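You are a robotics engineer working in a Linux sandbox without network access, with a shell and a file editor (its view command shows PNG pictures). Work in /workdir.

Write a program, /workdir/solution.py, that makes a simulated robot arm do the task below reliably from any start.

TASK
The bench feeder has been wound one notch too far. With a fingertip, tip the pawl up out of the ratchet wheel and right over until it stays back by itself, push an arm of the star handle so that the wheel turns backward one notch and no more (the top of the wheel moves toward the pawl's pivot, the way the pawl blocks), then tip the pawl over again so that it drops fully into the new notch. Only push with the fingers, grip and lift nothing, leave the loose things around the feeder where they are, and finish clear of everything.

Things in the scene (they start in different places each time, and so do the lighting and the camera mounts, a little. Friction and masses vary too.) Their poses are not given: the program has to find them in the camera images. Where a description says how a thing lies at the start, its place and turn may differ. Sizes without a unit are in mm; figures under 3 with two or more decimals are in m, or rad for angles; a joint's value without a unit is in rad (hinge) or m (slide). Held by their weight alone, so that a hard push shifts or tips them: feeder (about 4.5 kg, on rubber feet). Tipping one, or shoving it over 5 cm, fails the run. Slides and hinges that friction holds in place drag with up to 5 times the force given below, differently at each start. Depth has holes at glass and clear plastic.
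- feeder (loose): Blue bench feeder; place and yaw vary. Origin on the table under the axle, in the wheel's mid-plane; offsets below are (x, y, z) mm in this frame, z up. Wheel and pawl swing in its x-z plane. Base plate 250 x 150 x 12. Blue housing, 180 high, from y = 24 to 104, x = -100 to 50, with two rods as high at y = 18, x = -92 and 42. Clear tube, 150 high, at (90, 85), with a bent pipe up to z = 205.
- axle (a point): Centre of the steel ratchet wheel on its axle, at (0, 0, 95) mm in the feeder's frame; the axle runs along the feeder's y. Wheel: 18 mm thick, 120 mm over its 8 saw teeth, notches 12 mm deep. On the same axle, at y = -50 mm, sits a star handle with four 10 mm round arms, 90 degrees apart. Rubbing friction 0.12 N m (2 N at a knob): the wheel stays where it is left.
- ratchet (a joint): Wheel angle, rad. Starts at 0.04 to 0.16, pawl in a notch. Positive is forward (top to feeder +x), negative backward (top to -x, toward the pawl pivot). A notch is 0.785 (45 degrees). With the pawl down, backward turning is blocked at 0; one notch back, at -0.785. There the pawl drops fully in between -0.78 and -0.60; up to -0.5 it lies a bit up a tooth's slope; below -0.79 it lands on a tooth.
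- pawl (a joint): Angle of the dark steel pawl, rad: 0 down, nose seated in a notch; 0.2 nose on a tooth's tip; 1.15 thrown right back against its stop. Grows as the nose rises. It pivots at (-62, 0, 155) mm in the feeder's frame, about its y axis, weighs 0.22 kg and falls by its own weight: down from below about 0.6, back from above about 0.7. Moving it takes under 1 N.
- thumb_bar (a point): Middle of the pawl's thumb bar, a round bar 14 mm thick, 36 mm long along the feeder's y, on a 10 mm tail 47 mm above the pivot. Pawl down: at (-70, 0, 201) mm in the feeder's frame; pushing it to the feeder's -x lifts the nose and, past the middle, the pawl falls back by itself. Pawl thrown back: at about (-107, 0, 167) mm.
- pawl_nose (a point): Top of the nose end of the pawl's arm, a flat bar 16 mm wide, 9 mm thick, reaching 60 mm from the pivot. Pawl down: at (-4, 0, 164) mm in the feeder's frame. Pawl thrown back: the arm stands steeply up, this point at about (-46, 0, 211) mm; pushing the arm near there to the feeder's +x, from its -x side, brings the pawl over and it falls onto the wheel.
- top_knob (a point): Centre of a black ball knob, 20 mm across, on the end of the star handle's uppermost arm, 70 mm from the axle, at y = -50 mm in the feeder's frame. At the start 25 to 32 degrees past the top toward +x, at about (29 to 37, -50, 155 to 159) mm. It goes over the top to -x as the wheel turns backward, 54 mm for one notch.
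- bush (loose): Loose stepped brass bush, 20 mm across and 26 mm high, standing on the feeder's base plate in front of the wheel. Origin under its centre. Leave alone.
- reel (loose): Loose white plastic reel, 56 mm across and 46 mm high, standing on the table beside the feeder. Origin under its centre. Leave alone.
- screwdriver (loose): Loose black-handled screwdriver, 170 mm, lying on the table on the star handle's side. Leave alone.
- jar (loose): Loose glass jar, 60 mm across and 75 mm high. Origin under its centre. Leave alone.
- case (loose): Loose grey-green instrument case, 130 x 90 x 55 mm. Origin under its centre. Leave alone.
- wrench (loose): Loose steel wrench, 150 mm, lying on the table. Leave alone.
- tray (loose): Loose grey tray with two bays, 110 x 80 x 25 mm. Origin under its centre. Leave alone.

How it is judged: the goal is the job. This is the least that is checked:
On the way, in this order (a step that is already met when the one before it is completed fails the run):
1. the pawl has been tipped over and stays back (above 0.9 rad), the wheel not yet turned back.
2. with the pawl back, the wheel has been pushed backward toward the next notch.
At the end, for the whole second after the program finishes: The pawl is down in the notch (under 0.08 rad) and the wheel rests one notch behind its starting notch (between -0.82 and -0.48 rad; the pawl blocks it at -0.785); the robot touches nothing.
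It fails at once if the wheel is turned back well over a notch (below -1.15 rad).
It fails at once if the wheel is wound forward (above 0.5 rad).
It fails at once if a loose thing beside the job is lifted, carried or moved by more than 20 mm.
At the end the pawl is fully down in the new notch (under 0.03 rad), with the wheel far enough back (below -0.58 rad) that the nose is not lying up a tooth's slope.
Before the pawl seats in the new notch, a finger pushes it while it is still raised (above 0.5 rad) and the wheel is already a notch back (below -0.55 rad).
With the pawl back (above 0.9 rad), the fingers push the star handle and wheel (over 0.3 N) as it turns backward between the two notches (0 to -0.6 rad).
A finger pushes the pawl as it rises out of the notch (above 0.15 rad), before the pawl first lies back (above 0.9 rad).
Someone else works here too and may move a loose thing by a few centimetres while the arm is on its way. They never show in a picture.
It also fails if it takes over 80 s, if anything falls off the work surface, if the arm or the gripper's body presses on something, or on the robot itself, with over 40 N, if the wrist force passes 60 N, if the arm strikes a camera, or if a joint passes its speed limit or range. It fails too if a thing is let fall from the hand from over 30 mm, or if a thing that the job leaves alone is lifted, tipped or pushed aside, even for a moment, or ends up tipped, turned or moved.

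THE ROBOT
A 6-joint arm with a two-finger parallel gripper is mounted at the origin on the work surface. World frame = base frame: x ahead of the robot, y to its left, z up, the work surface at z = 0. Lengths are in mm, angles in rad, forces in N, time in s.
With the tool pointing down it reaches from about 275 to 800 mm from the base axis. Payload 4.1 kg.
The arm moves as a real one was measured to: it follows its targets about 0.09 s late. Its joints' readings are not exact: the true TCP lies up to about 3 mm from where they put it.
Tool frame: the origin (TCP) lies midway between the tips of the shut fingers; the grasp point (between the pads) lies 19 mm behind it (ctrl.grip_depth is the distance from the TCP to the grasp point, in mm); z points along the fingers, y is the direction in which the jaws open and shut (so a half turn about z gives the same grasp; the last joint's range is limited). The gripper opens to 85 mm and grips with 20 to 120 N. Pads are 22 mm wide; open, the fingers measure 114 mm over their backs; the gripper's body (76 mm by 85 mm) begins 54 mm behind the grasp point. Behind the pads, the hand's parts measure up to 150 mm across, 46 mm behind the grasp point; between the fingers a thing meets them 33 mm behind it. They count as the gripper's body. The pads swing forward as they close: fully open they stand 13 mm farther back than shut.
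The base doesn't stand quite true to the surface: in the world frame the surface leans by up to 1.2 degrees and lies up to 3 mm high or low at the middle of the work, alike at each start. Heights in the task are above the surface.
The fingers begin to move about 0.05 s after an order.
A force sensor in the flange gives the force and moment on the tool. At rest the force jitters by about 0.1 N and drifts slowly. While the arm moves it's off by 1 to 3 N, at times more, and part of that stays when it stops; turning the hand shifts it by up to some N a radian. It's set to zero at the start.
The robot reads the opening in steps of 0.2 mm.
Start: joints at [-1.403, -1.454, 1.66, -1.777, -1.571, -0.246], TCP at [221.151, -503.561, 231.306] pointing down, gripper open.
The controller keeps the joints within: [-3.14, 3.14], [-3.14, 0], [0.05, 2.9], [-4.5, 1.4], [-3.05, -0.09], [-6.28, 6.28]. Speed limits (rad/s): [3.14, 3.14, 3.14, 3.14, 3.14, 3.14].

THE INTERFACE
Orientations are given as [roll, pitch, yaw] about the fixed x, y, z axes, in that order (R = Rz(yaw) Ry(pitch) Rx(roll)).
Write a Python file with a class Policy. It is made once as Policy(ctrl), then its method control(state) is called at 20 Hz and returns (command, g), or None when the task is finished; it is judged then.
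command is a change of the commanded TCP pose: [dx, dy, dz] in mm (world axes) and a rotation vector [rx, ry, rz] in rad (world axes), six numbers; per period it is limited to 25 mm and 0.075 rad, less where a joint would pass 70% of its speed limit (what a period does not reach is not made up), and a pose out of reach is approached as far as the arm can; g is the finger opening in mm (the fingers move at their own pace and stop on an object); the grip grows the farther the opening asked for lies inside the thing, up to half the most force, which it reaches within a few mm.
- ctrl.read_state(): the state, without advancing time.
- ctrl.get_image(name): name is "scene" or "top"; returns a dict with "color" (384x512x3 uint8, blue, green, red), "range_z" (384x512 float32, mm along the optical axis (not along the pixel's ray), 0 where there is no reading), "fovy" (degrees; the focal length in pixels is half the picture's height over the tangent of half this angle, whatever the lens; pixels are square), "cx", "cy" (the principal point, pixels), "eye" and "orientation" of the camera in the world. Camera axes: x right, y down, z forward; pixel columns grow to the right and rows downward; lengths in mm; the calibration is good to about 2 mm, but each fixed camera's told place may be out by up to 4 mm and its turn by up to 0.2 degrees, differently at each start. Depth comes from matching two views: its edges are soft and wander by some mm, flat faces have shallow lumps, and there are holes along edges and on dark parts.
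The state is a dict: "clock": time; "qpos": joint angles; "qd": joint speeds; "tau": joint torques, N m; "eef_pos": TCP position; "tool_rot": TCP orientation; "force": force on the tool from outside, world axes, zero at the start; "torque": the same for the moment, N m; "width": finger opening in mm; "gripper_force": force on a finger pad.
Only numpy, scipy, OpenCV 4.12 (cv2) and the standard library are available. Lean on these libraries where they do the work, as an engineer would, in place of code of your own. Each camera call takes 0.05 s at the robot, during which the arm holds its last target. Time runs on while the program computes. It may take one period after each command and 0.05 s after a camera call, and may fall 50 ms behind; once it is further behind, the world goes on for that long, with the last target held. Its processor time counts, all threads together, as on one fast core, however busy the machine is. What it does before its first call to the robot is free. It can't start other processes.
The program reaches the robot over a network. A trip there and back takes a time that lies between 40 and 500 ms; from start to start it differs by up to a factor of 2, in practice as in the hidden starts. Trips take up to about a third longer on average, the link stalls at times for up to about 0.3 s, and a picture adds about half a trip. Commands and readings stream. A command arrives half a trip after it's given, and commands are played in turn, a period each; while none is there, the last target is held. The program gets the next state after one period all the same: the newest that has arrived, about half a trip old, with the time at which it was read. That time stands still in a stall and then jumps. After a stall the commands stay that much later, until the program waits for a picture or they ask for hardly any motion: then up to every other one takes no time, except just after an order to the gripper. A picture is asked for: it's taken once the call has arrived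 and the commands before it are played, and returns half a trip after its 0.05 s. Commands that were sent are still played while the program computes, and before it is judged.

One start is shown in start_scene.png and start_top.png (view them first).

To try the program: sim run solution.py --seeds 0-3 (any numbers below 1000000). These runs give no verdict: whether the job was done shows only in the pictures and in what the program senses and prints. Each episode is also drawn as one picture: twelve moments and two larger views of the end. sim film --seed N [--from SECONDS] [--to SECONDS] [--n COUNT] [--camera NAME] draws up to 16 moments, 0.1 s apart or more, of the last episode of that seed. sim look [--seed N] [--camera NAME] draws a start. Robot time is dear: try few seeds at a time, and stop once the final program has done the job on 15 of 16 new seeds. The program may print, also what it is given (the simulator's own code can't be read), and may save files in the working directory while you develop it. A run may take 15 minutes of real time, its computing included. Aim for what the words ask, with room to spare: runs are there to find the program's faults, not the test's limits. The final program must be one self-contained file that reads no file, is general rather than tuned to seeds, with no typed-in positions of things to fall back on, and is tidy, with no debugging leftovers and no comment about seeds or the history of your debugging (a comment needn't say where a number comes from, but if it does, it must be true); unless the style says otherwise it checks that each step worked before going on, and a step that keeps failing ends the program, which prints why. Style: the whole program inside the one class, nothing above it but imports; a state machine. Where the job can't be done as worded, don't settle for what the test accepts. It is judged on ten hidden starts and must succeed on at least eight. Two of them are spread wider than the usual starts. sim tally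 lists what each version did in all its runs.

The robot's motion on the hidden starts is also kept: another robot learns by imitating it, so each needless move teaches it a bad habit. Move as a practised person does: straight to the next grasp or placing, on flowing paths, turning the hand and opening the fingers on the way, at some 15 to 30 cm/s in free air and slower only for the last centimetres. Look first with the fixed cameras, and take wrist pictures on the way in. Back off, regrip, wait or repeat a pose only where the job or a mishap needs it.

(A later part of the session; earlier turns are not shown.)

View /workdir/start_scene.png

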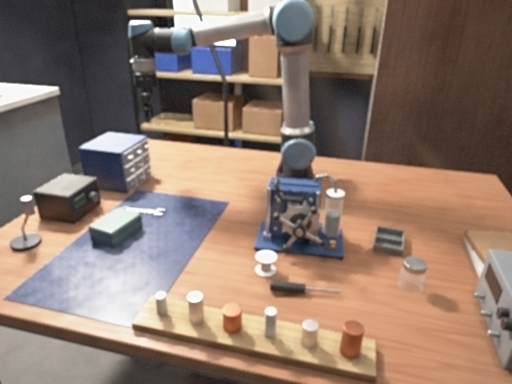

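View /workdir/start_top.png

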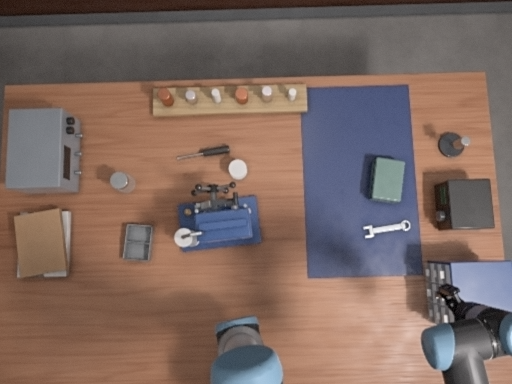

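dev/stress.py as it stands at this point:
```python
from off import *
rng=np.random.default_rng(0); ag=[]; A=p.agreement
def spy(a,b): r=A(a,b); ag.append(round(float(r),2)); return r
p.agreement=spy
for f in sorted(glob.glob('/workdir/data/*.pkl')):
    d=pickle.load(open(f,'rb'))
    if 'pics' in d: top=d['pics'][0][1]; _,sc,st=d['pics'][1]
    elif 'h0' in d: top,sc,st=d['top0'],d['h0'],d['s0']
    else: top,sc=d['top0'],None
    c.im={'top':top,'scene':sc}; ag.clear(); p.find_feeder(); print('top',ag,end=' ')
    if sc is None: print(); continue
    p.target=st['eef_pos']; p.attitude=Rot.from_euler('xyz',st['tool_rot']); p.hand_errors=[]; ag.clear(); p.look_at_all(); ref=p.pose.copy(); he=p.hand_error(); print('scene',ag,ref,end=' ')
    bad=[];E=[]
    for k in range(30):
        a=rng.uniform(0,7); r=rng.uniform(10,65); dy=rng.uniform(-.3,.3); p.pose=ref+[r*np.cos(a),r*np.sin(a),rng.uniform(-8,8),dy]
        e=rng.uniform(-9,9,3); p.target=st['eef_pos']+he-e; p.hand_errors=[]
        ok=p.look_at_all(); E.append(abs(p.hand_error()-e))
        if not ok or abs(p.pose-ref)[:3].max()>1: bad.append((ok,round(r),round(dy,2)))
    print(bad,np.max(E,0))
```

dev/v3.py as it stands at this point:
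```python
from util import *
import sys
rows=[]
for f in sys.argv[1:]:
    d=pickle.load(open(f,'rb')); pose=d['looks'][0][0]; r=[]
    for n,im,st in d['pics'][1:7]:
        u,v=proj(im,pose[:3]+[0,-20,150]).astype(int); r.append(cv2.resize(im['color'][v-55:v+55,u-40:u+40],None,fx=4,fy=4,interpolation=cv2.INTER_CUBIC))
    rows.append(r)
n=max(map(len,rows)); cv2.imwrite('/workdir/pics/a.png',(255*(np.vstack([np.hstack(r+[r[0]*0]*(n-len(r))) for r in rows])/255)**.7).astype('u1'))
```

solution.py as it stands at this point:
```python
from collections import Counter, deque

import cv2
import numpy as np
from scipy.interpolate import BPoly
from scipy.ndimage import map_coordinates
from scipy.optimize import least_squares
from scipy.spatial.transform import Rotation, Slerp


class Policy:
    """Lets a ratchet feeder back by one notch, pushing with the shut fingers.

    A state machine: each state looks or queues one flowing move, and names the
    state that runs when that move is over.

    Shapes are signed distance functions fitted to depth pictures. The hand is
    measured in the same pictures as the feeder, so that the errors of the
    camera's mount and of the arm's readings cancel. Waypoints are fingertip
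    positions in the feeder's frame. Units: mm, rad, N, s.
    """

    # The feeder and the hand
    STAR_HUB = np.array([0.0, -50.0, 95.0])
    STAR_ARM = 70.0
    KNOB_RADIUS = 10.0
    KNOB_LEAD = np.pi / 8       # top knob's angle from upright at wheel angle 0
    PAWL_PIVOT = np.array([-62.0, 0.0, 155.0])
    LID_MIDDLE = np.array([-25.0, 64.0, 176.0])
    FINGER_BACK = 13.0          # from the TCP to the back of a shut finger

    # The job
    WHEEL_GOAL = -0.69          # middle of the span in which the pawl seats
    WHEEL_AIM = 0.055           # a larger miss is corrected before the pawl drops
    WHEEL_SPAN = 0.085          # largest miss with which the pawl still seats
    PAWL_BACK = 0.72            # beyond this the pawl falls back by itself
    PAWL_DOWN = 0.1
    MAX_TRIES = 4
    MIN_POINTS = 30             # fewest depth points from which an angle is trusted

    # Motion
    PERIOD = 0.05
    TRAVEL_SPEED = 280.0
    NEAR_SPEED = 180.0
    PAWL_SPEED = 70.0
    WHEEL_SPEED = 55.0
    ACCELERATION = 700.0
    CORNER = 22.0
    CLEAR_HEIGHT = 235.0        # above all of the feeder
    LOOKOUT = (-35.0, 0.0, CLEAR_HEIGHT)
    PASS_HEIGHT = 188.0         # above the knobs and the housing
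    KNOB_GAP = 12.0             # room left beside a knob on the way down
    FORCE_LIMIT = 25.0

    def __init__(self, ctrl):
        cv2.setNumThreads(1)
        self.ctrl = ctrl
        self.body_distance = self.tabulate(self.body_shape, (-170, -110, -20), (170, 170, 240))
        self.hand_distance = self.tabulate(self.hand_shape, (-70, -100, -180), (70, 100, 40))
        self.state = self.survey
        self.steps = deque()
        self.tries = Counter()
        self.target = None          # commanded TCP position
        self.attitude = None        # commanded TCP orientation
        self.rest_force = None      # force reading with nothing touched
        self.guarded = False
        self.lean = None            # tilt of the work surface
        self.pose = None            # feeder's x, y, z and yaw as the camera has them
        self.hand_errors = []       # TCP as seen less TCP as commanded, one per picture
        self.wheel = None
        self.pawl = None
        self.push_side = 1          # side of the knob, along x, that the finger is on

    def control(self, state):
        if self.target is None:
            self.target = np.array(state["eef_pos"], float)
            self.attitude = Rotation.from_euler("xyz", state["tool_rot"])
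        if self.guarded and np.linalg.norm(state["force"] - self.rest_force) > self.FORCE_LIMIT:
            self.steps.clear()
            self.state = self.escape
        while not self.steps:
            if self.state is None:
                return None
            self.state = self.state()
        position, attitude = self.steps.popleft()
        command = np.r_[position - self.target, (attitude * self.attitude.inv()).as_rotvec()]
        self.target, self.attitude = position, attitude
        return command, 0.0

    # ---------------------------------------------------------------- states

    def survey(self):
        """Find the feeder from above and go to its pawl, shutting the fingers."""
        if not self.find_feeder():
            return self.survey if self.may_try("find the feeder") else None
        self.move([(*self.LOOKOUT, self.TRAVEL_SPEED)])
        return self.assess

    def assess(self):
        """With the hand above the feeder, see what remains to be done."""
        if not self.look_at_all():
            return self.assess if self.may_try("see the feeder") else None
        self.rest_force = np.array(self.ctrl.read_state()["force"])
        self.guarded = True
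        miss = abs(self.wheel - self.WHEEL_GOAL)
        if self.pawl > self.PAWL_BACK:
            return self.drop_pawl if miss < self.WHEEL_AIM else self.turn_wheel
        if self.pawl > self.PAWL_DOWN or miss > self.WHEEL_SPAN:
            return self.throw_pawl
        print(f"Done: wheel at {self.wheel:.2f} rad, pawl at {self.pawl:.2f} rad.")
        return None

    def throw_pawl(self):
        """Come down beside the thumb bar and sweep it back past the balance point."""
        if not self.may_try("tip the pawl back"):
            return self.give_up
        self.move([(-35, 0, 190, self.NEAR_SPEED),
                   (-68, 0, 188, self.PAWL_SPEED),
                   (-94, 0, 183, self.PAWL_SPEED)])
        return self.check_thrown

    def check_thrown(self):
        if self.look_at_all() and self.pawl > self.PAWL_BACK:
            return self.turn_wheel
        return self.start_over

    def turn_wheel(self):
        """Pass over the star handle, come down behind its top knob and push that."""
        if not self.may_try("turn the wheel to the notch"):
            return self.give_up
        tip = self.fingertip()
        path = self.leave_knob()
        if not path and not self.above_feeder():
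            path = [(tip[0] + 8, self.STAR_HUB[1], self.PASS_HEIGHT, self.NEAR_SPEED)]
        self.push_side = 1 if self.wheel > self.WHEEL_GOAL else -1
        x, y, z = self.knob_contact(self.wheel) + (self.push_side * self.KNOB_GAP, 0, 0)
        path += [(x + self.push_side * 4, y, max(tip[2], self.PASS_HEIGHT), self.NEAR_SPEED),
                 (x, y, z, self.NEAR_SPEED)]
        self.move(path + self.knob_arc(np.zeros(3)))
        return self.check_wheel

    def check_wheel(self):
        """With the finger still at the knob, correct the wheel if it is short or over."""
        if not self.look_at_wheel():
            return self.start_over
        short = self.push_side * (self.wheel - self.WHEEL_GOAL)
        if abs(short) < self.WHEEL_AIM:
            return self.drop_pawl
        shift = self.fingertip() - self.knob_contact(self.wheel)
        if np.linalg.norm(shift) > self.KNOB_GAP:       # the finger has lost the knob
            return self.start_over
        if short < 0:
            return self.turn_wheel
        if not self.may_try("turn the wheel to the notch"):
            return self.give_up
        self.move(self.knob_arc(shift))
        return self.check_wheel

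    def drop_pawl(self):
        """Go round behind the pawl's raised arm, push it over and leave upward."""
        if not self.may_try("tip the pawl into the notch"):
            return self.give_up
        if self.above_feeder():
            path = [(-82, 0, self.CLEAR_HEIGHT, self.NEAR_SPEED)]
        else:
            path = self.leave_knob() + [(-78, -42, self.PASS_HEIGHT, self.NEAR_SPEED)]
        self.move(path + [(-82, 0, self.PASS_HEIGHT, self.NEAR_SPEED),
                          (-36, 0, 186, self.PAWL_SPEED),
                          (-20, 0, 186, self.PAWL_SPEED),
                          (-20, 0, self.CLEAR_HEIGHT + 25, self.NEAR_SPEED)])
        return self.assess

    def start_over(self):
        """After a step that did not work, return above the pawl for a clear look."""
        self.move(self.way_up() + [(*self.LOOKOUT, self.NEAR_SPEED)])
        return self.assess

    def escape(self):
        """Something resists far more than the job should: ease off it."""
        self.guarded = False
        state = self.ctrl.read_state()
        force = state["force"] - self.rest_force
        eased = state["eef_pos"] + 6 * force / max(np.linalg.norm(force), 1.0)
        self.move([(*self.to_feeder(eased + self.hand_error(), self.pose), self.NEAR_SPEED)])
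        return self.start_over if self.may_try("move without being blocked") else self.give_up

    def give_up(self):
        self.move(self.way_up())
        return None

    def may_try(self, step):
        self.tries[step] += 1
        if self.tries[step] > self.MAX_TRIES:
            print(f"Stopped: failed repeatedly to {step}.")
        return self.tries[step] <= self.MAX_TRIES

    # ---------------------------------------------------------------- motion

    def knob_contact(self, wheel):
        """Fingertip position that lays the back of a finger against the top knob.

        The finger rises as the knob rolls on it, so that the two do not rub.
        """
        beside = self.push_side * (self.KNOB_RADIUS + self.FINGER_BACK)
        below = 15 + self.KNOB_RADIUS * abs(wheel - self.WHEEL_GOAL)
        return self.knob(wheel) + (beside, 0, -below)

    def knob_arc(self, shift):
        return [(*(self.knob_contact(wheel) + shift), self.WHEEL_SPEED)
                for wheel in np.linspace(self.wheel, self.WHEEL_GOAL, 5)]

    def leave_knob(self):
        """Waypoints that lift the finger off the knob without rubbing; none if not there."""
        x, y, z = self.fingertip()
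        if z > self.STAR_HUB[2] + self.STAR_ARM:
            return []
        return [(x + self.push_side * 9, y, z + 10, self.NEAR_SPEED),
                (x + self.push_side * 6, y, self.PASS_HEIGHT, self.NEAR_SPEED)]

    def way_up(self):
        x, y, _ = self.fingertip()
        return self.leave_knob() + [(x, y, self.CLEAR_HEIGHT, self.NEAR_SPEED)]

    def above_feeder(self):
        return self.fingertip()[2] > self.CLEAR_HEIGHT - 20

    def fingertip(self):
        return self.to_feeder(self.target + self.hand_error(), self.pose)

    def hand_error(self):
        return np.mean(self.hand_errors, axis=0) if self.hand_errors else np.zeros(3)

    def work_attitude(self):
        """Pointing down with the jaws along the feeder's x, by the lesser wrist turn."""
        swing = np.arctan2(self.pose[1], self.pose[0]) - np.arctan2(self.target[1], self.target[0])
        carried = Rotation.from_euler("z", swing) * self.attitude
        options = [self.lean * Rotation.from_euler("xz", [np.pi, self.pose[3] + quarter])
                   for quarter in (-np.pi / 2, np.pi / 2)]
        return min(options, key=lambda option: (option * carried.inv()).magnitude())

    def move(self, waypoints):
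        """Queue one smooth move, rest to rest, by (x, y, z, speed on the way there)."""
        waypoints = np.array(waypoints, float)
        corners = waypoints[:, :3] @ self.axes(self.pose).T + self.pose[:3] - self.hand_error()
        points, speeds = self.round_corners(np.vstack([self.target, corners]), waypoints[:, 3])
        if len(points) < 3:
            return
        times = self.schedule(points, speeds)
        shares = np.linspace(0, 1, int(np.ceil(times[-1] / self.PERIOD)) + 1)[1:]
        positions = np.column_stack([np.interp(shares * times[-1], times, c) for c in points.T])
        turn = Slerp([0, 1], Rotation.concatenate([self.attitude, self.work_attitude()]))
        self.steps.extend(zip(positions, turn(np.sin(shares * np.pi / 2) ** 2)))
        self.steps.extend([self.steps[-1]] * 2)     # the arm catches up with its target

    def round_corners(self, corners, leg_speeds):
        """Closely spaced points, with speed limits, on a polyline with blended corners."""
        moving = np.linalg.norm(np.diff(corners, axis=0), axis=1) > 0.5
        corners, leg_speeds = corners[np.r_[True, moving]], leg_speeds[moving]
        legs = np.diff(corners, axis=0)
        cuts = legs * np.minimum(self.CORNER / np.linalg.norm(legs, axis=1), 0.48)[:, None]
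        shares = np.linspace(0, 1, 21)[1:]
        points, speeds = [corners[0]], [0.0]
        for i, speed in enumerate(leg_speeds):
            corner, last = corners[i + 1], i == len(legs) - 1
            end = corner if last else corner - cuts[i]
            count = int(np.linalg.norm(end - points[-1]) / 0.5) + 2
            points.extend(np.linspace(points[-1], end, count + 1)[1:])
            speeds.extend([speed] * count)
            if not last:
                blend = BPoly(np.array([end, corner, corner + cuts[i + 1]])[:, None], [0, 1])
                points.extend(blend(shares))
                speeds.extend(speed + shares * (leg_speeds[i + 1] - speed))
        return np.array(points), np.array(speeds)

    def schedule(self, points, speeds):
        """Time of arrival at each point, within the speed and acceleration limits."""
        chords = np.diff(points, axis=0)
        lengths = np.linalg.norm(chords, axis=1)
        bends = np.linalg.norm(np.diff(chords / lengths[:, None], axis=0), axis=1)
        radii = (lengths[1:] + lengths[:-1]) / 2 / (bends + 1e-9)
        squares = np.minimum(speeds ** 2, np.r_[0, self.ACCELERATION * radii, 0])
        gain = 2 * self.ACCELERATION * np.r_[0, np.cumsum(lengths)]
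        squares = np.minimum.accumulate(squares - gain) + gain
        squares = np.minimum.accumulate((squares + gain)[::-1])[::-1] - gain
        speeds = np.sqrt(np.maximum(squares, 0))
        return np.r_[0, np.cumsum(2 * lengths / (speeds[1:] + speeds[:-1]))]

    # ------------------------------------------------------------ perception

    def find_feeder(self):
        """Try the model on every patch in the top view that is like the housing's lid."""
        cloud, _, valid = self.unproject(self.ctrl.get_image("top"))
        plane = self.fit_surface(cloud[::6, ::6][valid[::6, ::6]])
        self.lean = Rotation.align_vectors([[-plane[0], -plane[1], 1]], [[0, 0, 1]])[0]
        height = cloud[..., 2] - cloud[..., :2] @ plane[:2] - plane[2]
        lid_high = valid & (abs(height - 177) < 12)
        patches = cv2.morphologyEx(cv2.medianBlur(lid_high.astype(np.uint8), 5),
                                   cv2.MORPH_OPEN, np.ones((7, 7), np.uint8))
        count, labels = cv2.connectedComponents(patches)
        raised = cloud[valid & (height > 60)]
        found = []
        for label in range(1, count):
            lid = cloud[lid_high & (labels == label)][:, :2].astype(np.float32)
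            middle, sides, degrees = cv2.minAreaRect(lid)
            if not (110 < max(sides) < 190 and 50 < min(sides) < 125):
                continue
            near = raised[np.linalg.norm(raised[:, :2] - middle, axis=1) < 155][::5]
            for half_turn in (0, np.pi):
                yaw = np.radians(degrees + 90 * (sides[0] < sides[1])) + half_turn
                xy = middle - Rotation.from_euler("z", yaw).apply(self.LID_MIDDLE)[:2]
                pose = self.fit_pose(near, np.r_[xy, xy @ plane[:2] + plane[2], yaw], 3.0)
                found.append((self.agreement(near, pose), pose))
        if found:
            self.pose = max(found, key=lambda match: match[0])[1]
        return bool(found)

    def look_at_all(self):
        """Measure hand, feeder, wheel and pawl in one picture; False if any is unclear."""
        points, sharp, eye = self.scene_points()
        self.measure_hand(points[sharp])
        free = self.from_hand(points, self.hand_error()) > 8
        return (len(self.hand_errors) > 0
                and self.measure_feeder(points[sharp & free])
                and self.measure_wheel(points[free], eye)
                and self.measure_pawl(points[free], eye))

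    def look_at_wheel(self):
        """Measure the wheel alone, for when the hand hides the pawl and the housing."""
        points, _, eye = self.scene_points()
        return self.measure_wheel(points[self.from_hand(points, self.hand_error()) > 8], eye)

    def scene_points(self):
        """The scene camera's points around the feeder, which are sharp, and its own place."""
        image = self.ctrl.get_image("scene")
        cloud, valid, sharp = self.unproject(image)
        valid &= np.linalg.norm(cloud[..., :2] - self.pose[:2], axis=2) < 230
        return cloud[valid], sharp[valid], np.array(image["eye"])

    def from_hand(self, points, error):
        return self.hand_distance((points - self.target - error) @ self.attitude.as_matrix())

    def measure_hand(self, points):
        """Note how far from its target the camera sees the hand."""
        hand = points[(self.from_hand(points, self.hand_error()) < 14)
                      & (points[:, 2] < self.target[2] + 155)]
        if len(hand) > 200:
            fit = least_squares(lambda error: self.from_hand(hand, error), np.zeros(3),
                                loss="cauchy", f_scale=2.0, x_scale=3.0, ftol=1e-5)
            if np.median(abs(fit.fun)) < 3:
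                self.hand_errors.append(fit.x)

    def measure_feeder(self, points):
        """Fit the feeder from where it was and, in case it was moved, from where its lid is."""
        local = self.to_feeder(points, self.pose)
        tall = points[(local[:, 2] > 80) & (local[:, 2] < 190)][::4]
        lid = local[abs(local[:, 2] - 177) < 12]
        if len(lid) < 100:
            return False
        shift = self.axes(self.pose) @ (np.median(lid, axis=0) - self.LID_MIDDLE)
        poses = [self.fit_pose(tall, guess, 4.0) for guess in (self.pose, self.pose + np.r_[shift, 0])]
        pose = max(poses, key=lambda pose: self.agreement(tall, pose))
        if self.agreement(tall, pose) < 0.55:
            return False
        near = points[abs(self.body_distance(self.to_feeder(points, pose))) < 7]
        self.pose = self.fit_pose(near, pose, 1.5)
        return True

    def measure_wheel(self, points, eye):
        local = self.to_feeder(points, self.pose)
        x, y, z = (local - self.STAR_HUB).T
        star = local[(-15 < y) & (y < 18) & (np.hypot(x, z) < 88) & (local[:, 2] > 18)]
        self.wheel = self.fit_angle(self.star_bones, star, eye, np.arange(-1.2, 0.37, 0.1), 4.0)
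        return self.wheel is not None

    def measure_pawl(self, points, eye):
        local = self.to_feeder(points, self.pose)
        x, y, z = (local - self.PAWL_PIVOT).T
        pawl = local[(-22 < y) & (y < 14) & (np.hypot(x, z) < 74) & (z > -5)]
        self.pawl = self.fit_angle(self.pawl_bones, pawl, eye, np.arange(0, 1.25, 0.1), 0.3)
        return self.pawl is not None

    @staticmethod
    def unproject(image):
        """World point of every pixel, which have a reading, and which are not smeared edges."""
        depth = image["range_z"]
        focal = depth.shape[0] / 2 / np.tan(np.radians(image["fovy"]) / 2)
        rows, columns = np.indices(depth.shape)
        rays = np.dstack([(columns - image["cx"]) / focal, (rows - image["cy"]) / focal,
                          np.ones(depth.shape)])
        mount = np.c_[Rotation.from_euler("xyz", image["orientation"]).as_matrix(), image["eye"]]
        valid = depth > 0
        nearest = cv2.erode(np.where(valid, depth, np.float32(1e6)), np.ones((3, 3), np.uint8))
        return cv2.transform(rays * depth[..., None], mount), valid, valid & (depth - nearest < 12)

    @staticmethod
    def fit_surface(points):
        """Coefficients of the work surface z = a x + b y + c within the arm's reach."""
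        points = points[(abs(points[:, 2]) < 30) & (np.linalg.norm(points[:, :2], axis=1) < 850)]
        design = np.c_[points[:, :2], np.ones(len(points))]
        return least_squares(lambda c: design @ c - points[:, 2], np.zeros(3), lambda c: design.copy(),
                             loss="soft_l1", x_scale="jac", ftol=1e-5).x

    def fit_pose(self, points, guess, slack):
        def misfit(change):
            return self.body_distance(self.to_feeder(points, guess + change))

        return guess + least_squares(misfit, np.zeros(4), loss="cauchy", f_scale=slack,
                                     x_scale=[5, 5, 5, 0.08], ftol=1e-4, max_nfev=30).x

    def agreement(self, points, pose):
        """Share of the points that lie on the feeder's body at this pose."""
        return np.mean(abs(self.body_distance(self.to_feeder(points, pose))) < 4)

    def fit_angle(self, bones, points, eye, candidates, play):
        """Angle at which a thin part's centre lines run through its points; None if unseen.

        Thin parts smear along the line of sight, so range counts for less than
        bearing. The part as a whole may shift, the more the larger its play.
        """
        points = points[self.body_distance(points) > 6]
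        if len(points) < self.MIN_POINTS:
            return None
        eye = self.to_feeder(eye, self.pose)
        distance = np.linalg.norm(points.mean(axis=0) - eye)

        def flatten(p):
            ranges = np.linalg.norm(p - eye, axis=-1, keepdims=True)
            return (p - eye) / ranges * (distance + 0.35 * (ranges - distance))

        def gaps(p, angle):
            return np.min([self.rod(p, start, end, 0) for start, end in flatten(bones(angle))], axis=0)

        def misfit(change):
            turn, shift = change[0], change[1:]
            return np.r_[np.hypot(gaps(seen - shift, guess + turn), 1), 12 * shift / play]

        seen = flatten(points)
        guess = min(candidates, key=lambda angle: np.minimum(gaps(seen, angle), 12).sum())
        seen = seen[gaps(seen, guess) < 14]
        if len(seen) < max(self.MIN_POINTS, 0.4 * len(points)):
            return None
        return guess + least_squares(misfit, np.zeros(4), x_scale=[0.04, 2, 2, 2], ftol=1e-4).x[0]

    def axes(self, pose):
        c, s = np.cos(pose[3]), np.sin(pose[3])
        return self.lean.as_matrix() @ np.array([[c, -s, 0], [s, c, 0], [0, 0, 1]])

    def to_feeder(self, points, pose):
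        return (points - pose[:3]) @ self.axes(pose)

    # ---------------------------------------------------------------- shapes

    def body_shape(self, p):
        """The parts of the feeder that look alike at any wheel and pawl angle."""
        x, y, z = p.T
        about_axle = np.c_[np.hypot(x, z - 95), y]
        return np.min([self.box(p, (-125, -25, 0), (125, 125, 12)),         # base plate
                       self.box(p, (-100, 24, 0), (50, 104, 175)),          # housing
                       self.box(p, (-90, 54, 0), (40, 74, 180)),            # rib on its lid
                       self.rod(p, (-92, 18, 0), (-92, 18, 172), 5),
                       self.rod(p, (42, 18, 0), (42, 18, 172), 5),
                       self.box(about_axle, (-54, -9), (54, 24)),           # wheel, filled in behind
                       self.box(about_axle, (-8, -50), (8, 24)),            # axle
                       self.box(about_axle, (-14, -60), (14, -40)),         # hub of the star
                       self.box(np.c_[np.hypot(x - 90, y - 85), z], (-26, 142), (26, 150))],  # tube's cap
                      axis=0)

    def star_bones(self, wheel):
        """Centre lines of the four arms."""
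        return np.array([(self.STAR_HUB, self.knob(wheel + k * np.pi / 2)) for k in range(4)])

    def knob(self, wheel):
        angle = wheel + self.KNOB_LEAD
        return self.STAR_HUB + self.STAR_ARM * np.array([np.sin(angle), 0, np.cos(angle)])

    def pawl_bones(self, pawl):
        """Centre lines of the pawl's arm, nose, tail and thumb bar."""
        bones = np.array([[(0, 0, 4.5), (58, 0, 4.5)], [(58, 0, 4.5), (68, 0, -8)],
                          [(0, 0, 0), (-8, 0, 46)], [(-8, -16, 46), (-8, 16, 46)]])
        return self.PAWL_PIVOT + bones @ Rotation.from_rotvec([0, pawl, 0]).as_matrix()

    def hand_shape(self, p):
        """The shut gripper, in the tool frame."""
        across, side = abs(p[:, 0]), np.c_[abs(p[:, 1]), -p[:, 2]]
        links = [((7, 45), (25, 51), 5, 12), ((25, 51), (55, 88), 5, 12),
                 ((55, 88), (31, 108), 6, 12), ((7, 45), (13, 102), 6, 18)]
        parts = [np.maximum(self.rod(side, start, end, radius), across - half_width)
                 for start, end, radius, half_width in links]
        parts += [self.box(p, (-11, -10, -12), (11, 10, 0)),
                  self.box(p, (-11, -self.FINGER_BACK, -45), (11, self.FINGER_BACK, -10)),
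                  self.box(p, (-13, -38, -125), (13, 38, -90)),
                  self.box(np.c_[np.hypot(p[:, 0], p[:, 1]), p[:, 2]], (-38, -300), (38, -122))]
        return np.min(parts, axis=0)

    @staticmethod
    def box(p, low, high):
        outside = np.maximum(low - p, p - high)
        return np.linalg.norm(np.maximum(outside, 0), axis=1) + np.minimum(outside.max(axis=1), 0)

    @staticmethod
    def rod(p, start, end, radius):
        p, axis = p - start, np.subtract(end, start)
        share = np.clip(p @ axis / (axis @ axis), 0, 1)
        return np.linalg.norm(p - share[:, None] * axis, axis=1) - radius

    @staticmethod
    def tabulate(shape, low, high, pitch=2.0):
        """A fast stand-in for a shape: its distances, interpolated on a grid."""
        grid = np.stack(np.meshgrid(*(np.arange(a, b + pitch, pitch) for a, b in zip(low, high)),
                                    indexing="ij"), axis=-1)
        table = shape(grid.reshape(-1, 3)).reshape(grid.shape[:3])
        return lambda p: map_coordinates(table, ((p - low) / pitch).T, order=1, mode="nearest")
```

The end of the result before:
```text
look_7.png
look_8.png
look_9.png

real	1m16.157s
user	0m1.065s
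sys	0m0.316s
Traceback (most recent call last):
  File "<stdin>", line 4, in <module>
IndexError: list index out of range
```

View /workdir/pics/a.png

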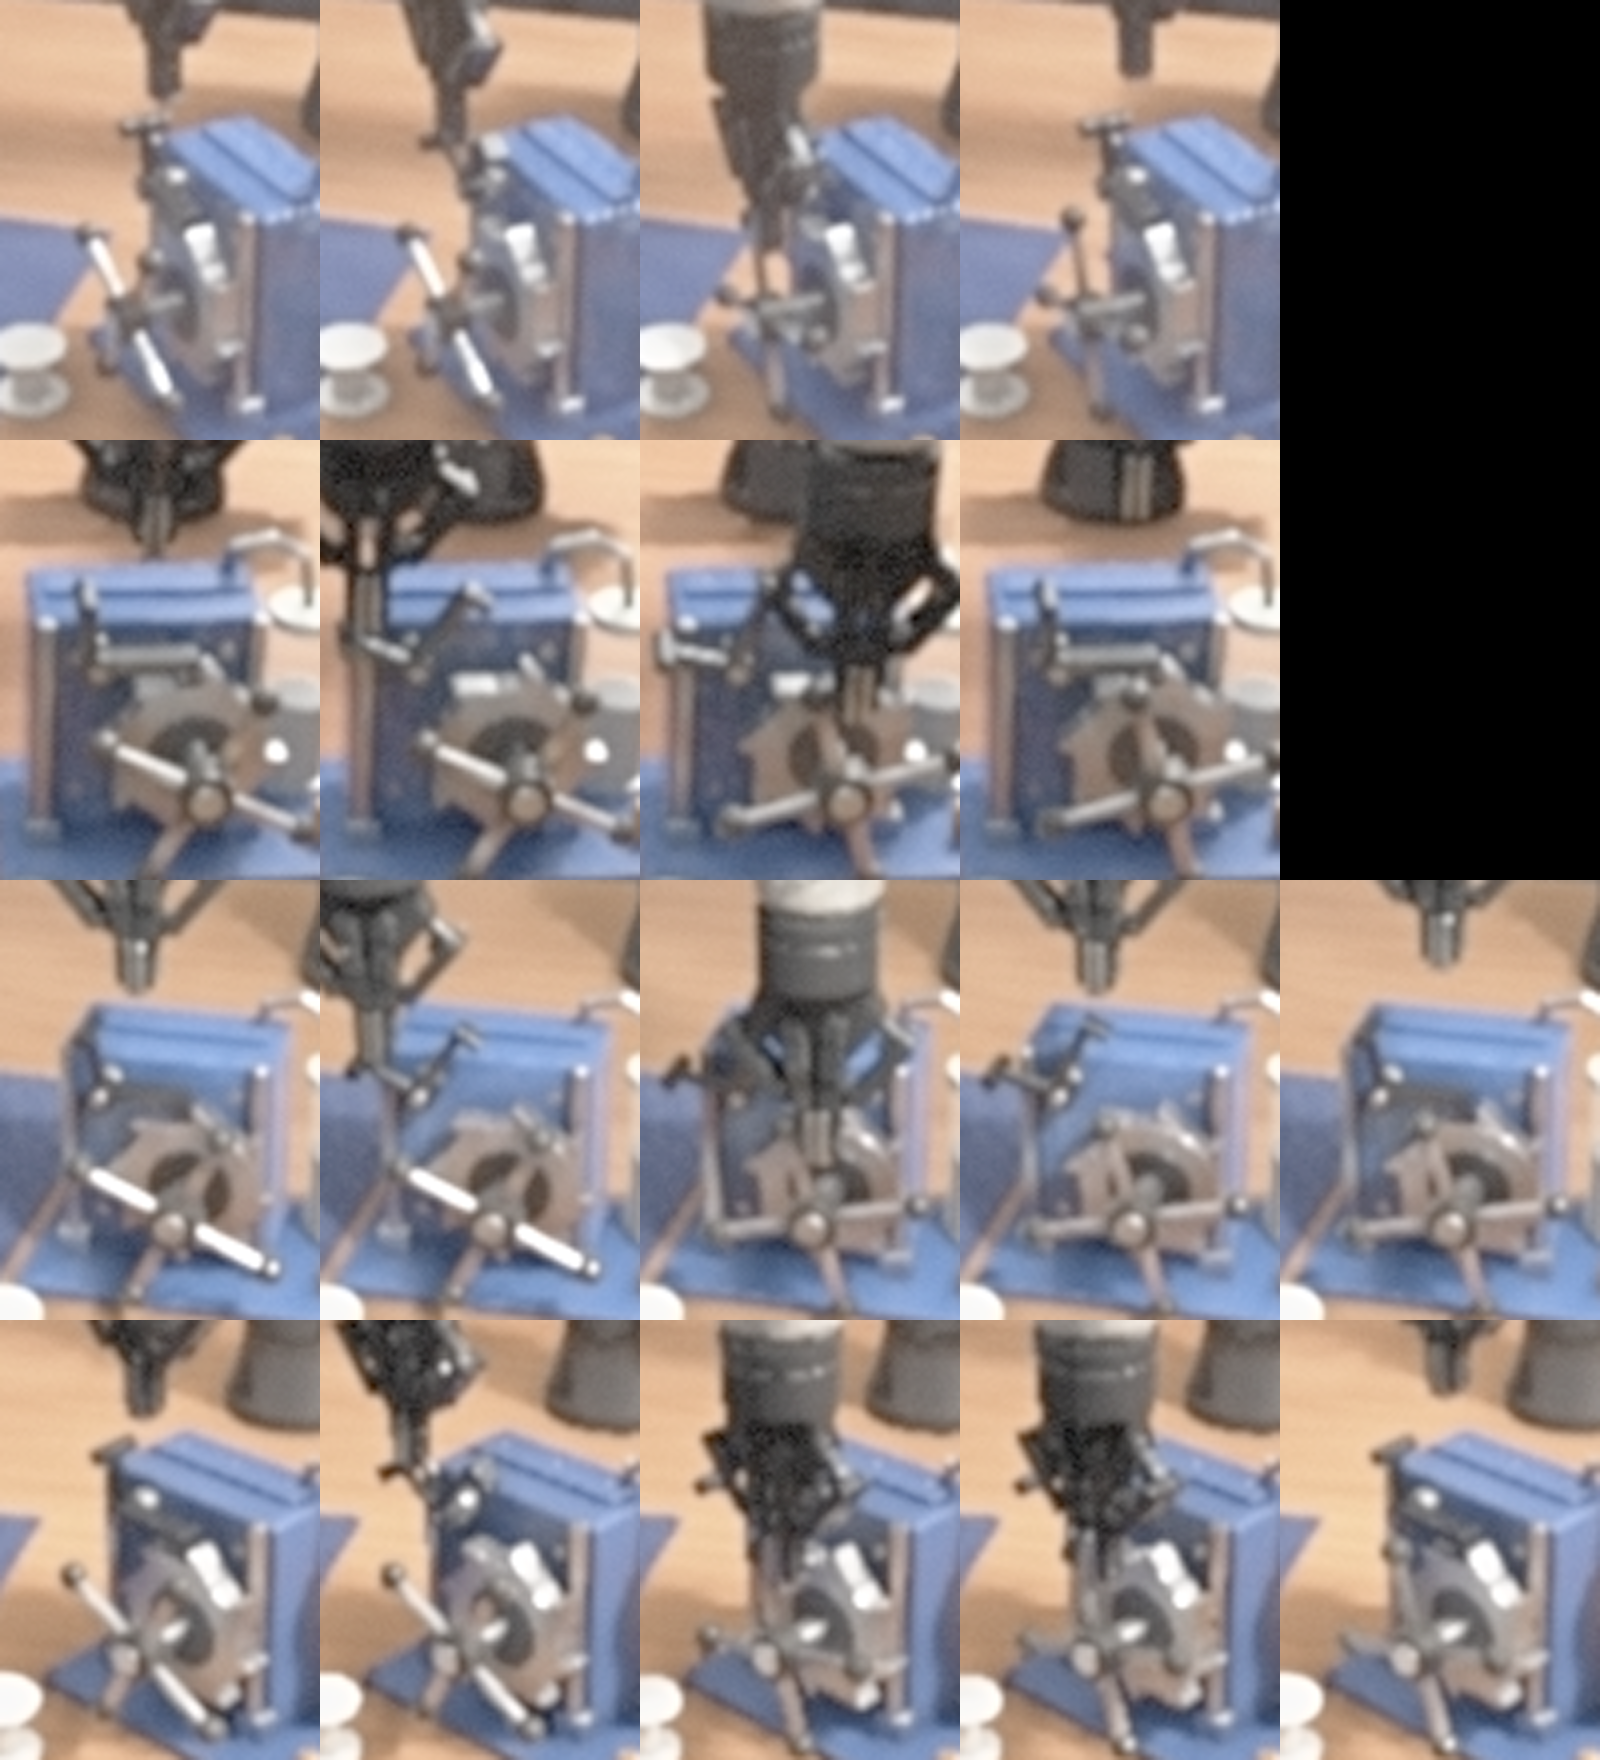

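```bash
cd /workdir; python3 - <<'E'
s=open('solution.py').read()
def rep(a,b):
    global s
    assert a in s,a; s=s.replace(a,b)
rep("measure_feeder(points[sharp & free])","measure_feeder(points[sharp & free], eye)")
i=s.index("    def measure_feeder"); j=s.index("        pose = max(poses")
s=s[:i]+'''    def measure_feeder(self, points, eye):
        """Fit the feeder from where it was and, in case it was moved, from where its lid is."""
        local = self.to_feeder(points, self.pose)
        tall = points[(local[:, 2] > 80) & (local[:, 2] < 190)][::4]
        lid = local[abs(local[:, 2] - self.LID_MIDDLE[2]) < 15]
        if len(lid) < 100:
            return False
        shift = self.axes(self.pose) @ (np.median(lid, axis=0) - self.LID_MIDDLE)
        away = (self.pose[:3] - eye) * (1, 1, 0)
        shift += 35 * away / np.linalg.norm(away)       # the lid's near side shows best
        poses = [self.fit_pose(tall, guess, 4.0) for guess in (self.pose, self.pose + np.r_[shift, 0])]
'''+s[j:]
rep("abs(height - 177) < 12","abs(height - self.LID_MIDDLE[2]) < 11")
rep("< 0.55:","< 0.6:")
open('solution.py','w').write(s)
E
python3 dev/stress.py; ls pics/look* | wc -l; python3 - <<'E'
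import cv2,numpy as np
L=[]
for s in range(10,50):
    im=cv2.imread(f'/workdir/pics/look_{s-8}.png'); im=cv2.resize(im,(512,384))[90:310,130:370].copy(); cv2.putText(im,str(s),(5,215),0,.7,(0,255,255),2); L.append(im)
cv2.imwrite('/workdir/pics/c.png',np.vstack([np.hstack(L[i:i+8]) for i in range(0,40,8)]))
E
```

View /workdir/pics/c.png

```text
init 3.098606586456299
top [0.77, 0.61] 
top [0.77, 0.65] 
top [0.75, 0.63] 
top [0.77, 0.62] 
top [0.79, 0.66] 
top [0.76, 0.64] 
top [0.79, 0.63] scene [0.8, 0.8, 0.8] [ 505.359 -118.545   -1.153    1.159] [] [0.3   0.103 0.851]
top [0.8, 0.67] scene [0.8, 0.8, 0.8] [510.465  11.64   -1.975   1.178] [] [0.061 0.153 0.964]
top [0.79, 0.65] scene [0.81, 0.81, 0.81] [588.275  59.326   1.221   1.301] [] [0.268 0.225 1.708]
top [0.79, 0.62] scene [0.79, 0.79, 0.79] [456.072 176.771  -2.609   1.808] [] [0.172 0.178 1.681]
top [0.76, 0.64] scene [0.84, 0.84, 0.84] [531.384 -43.626   2.772   0.757] [] [0.285 0.152 0.256]
top [0.79, 0.62] scene [0.77, 0.77, 0.77] [606.486 110.264  -3.521   1.85 ] [] [0.099 0.205 0.641]
top [0.77, 0.63] scene [0.79, 0.79, 0.79] [581.284 -38.599  -3.347   1.588] [] [0.091 0.128 0.109]
top [0.77, 0.64] scene [0.82, 0.82, 0.82] [581.316  19.212  -5.026   1.051] [] [0.017 0.054 0.593]
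41
[ WARN:0@0.009] global loadsave.cpp:275 findDecoder imread_('/workdir/pics/look_2.png'): can't open/read file: check file path/integrity
Traceback (most recent call last):
  File "<stdin>", line 4, in <module>
cv2.error: OpenCV(4.12.0) /io/opencv/modules/imgproc/src/resize.cpp:4208: error: (-215:Assertion failed) !ssize.empty() in function 'resize'
```

```text
The path /workdir/pics/c.png does not exist. Please provide a valid path.
```

```bash
cd /workdir; python3 - <<'E'
import cv2,numpy as np,glob,os
L=[]
for s,f in zip(range(10,50),sorted(glob.glob('/workdir/pics/look_*'),key=os.path.getmtime)[1:]):
    im=cv2.resize(cv2.imread(f),(512,384))[90:310,130:370].copy(); cv2.putText(im,str(s),(5,215),0,.7,(0,255,255),2); L.append(im)
cv2.imwrite('/workdir/pics/c.png',cv2.resize(np.vstack([np.hstack(L[i:i+8]) for i in range(0,40,8)]),None,fx=.7,fy=.7,interpolation=cv2.INTER_AREA))
E
```

View /workdir/pics/c.png

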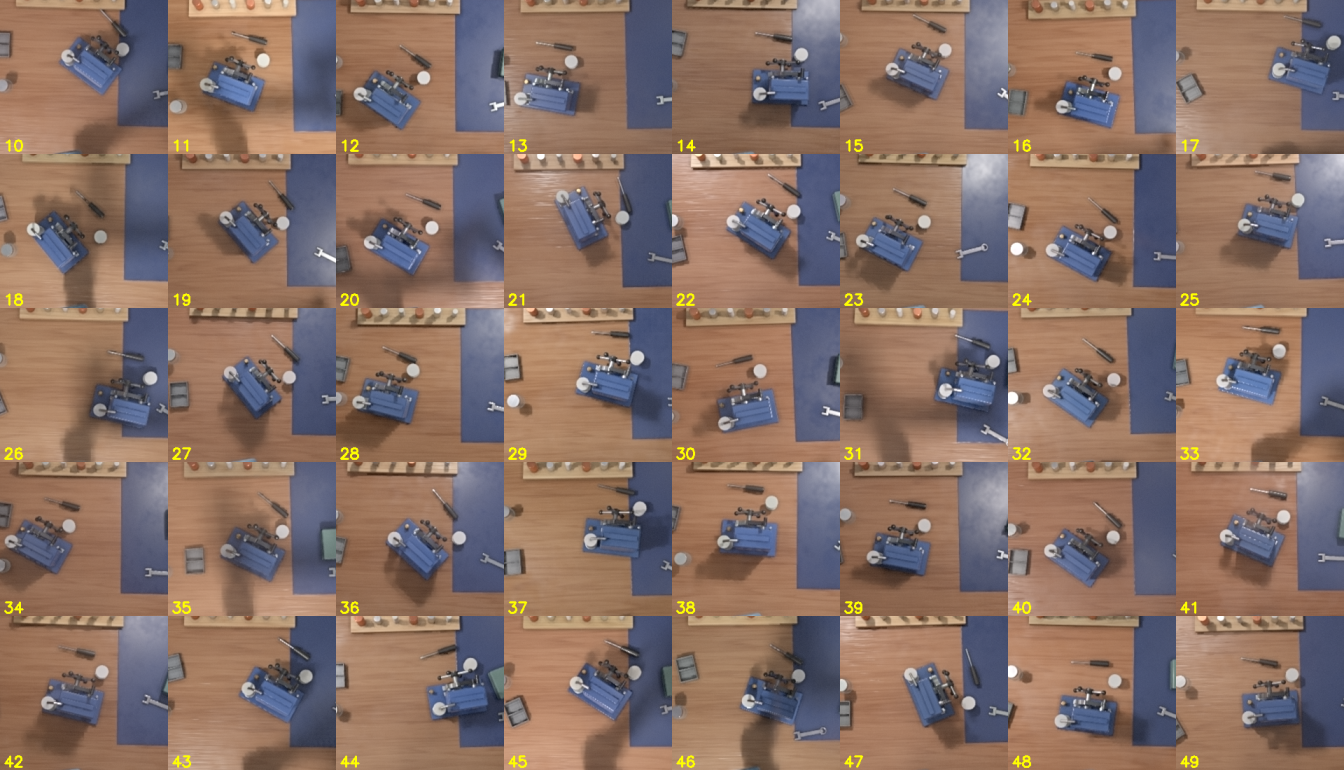

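```bash
cd /workdir; mv data/run* data/old; cat solution.py dev/wrap.py > dev/logged.py; sim run dev/logged.py --seeds 17,21,47; python3 dev/v3.py data/run*
```

View /workdir/pics/a.png

```text
seed 17: ran (11.84 s, 0.17 s of it while the program computed)
  peaks (forces smoothed over 0.04 s; joint_speed as a share of its limit): {'wrist_N': 10.82, 'joint_speed': 0.18}
  printed:
    survey [ 599.12 -179.92   -3.75    1.32]
    2.61 assess True [ 603.15 -183.81   -4.24    1.3 ] wheel 0.063 pawl 0.022 hand [array([ 0.36, -0.25, -2.11])] tip [-32.45   3.81 233.32] F [-0.55  0.61  0.1 ]
    4.25 check_thrown True [ 603.11 -183.57   -3.8     1.31] wheel 0.071 pawl 0.940 hand [array([ 0.44, -0.13, -1.66])] tip [-94.15   0.77 182.79] F [-0.78  0.36  0.12]
    7.55 check_wheel True [ 603.11 -183.57   -3.8     1.31] wheel -0.669 pawl 0.940 hand [array([ 0.44, -0.13, -1.66])] tip [  2.49 -50.   146.93] F [5.07 4.79 5.37]
    10.43 assess True [ 603.56 -183.9    -4.34    1.31] wheel -0.670 pawl 0.020 hand [array([ 1.26, -0.41, -2.13])] tip [-19.8    0.16 260.45] F [-0.66  0.85  0.53]
    Done: wheel at -0.67 rad, pawl at 0.02 rad.
    /workdir/data/run_1799214923714.pkl {'tip the pawl back': 1, 'turn the wheel to the notch': 1, 'tip the pawl into the notch': 1}
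seed 21: ran (12.46 s, 0.17 s of it while the program computed)
  peaks (forces smoothed over 0.04 s; joint_speed as a share of its limit): {'wrist_N': 10.0, 'joint_speed': 0.18}
  printed:
    survey [626.22 -42.8    0.72   0.42]
    3.08 assess True [623.15 -44.63  -0.23   0.45] wheel 0.105 pawl 0.084 hand [array([-2.53,  0.7 ,  0.  ])] tip [-33.4    3.19 235.94] F [ 0.23 -0.71  0.11]
    4.73 check_thrown True [623.63 -44.89  -0.02   0.45] wheel 0.100 pawl 0.926 hand [array([-2.6 ,  1.6 , -0.66])] tip [-94.15   0.98 182.45] F [0.71 0.54 0.36]
    8.11 check_wheel True [623.63 -44.89  -0.02   0.45] wheel -0.682 pawl 0.926 hand [array([-2.6 ,  1.6 , -0.66])] tip [  2.49 -50.   146.93] F [5.62 1.5  5.46]
    11.03 assess True [623.15 -44.77   0.06   0.45] wheel -0.685 pawl 0.093 hand [array([-2.79,  0.98, -0.11])] tip [-19.71  -0.41 260.  ] F [0.29 0.32 0.16]
    Done: wheel at -0.69 rad, pawl at 0.09 rad.
    /workdir/data/run_1799214924429.pkl {'tip the pawl back': 1, 'turn the wheel to the notch': 1, 'tip the pawl into the notch': 1}
seed 47: ran (12.75 s, 0.16 s of it while the program computed)
  peaks (forces smoothed over 0.04 s; joint_speed as a share of its limit): {'wrist_N': 6.33, 'joint_speed': 0.21}
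  printed:
    survey [531.99 -65.82   2.46   0.34]
    2.95 assess True [527.08 -70.31  -1.95   0.38] wheel 0.166 pawl 0.059 hand [array([-1.37, -2.7 , -0.22])] tip [-31.04   1.73 239.21] F [ 0.46  0.09 -0.06]
    4.71 check_thrown True [527.14 -70.55  -1.9    0.38] wheel 0.175 pawl 0.989 hand [array([-0.79, -2.76, -2.12])] tip [-93.71   0.15 182.  ] F [ 0.6   0.88 -0.54]
    8.31 check_wheel True [527.14 -70.55  -1.9    0.38] wheel -0.666 pawl 0.989 hand [array([-0.79, -2.76, -2.12])] tip [  2.49 -50.   146.93] F [2.82 1.12 2.34]
    11.30 assess True [526.72 -69.94  -2.01   0.36] wheel -0.666 pawl 0.046 hand [array([-2.09, -1.33, -2.06])] tip [-19.97  -0.44 259.81] F [ 0.58  0.16 -0.98]
    Done: wheel at -0.67 rad, pawl at 0.05 rad.
    /workdir/data/run_1799214925776.pkl {'tip the pawl back': 1, 'turn the wheel to the notch': 1, 'tip the pawl into the notch': 1}
seed 17 drawn, picture: /workdir/pics/film_20_17.png
seed 21 drawn, picture: /workdir/pics/film_20_21.png
seed 47 drawn, picture: /workdir/pics/film_20_47.png
3 run
```

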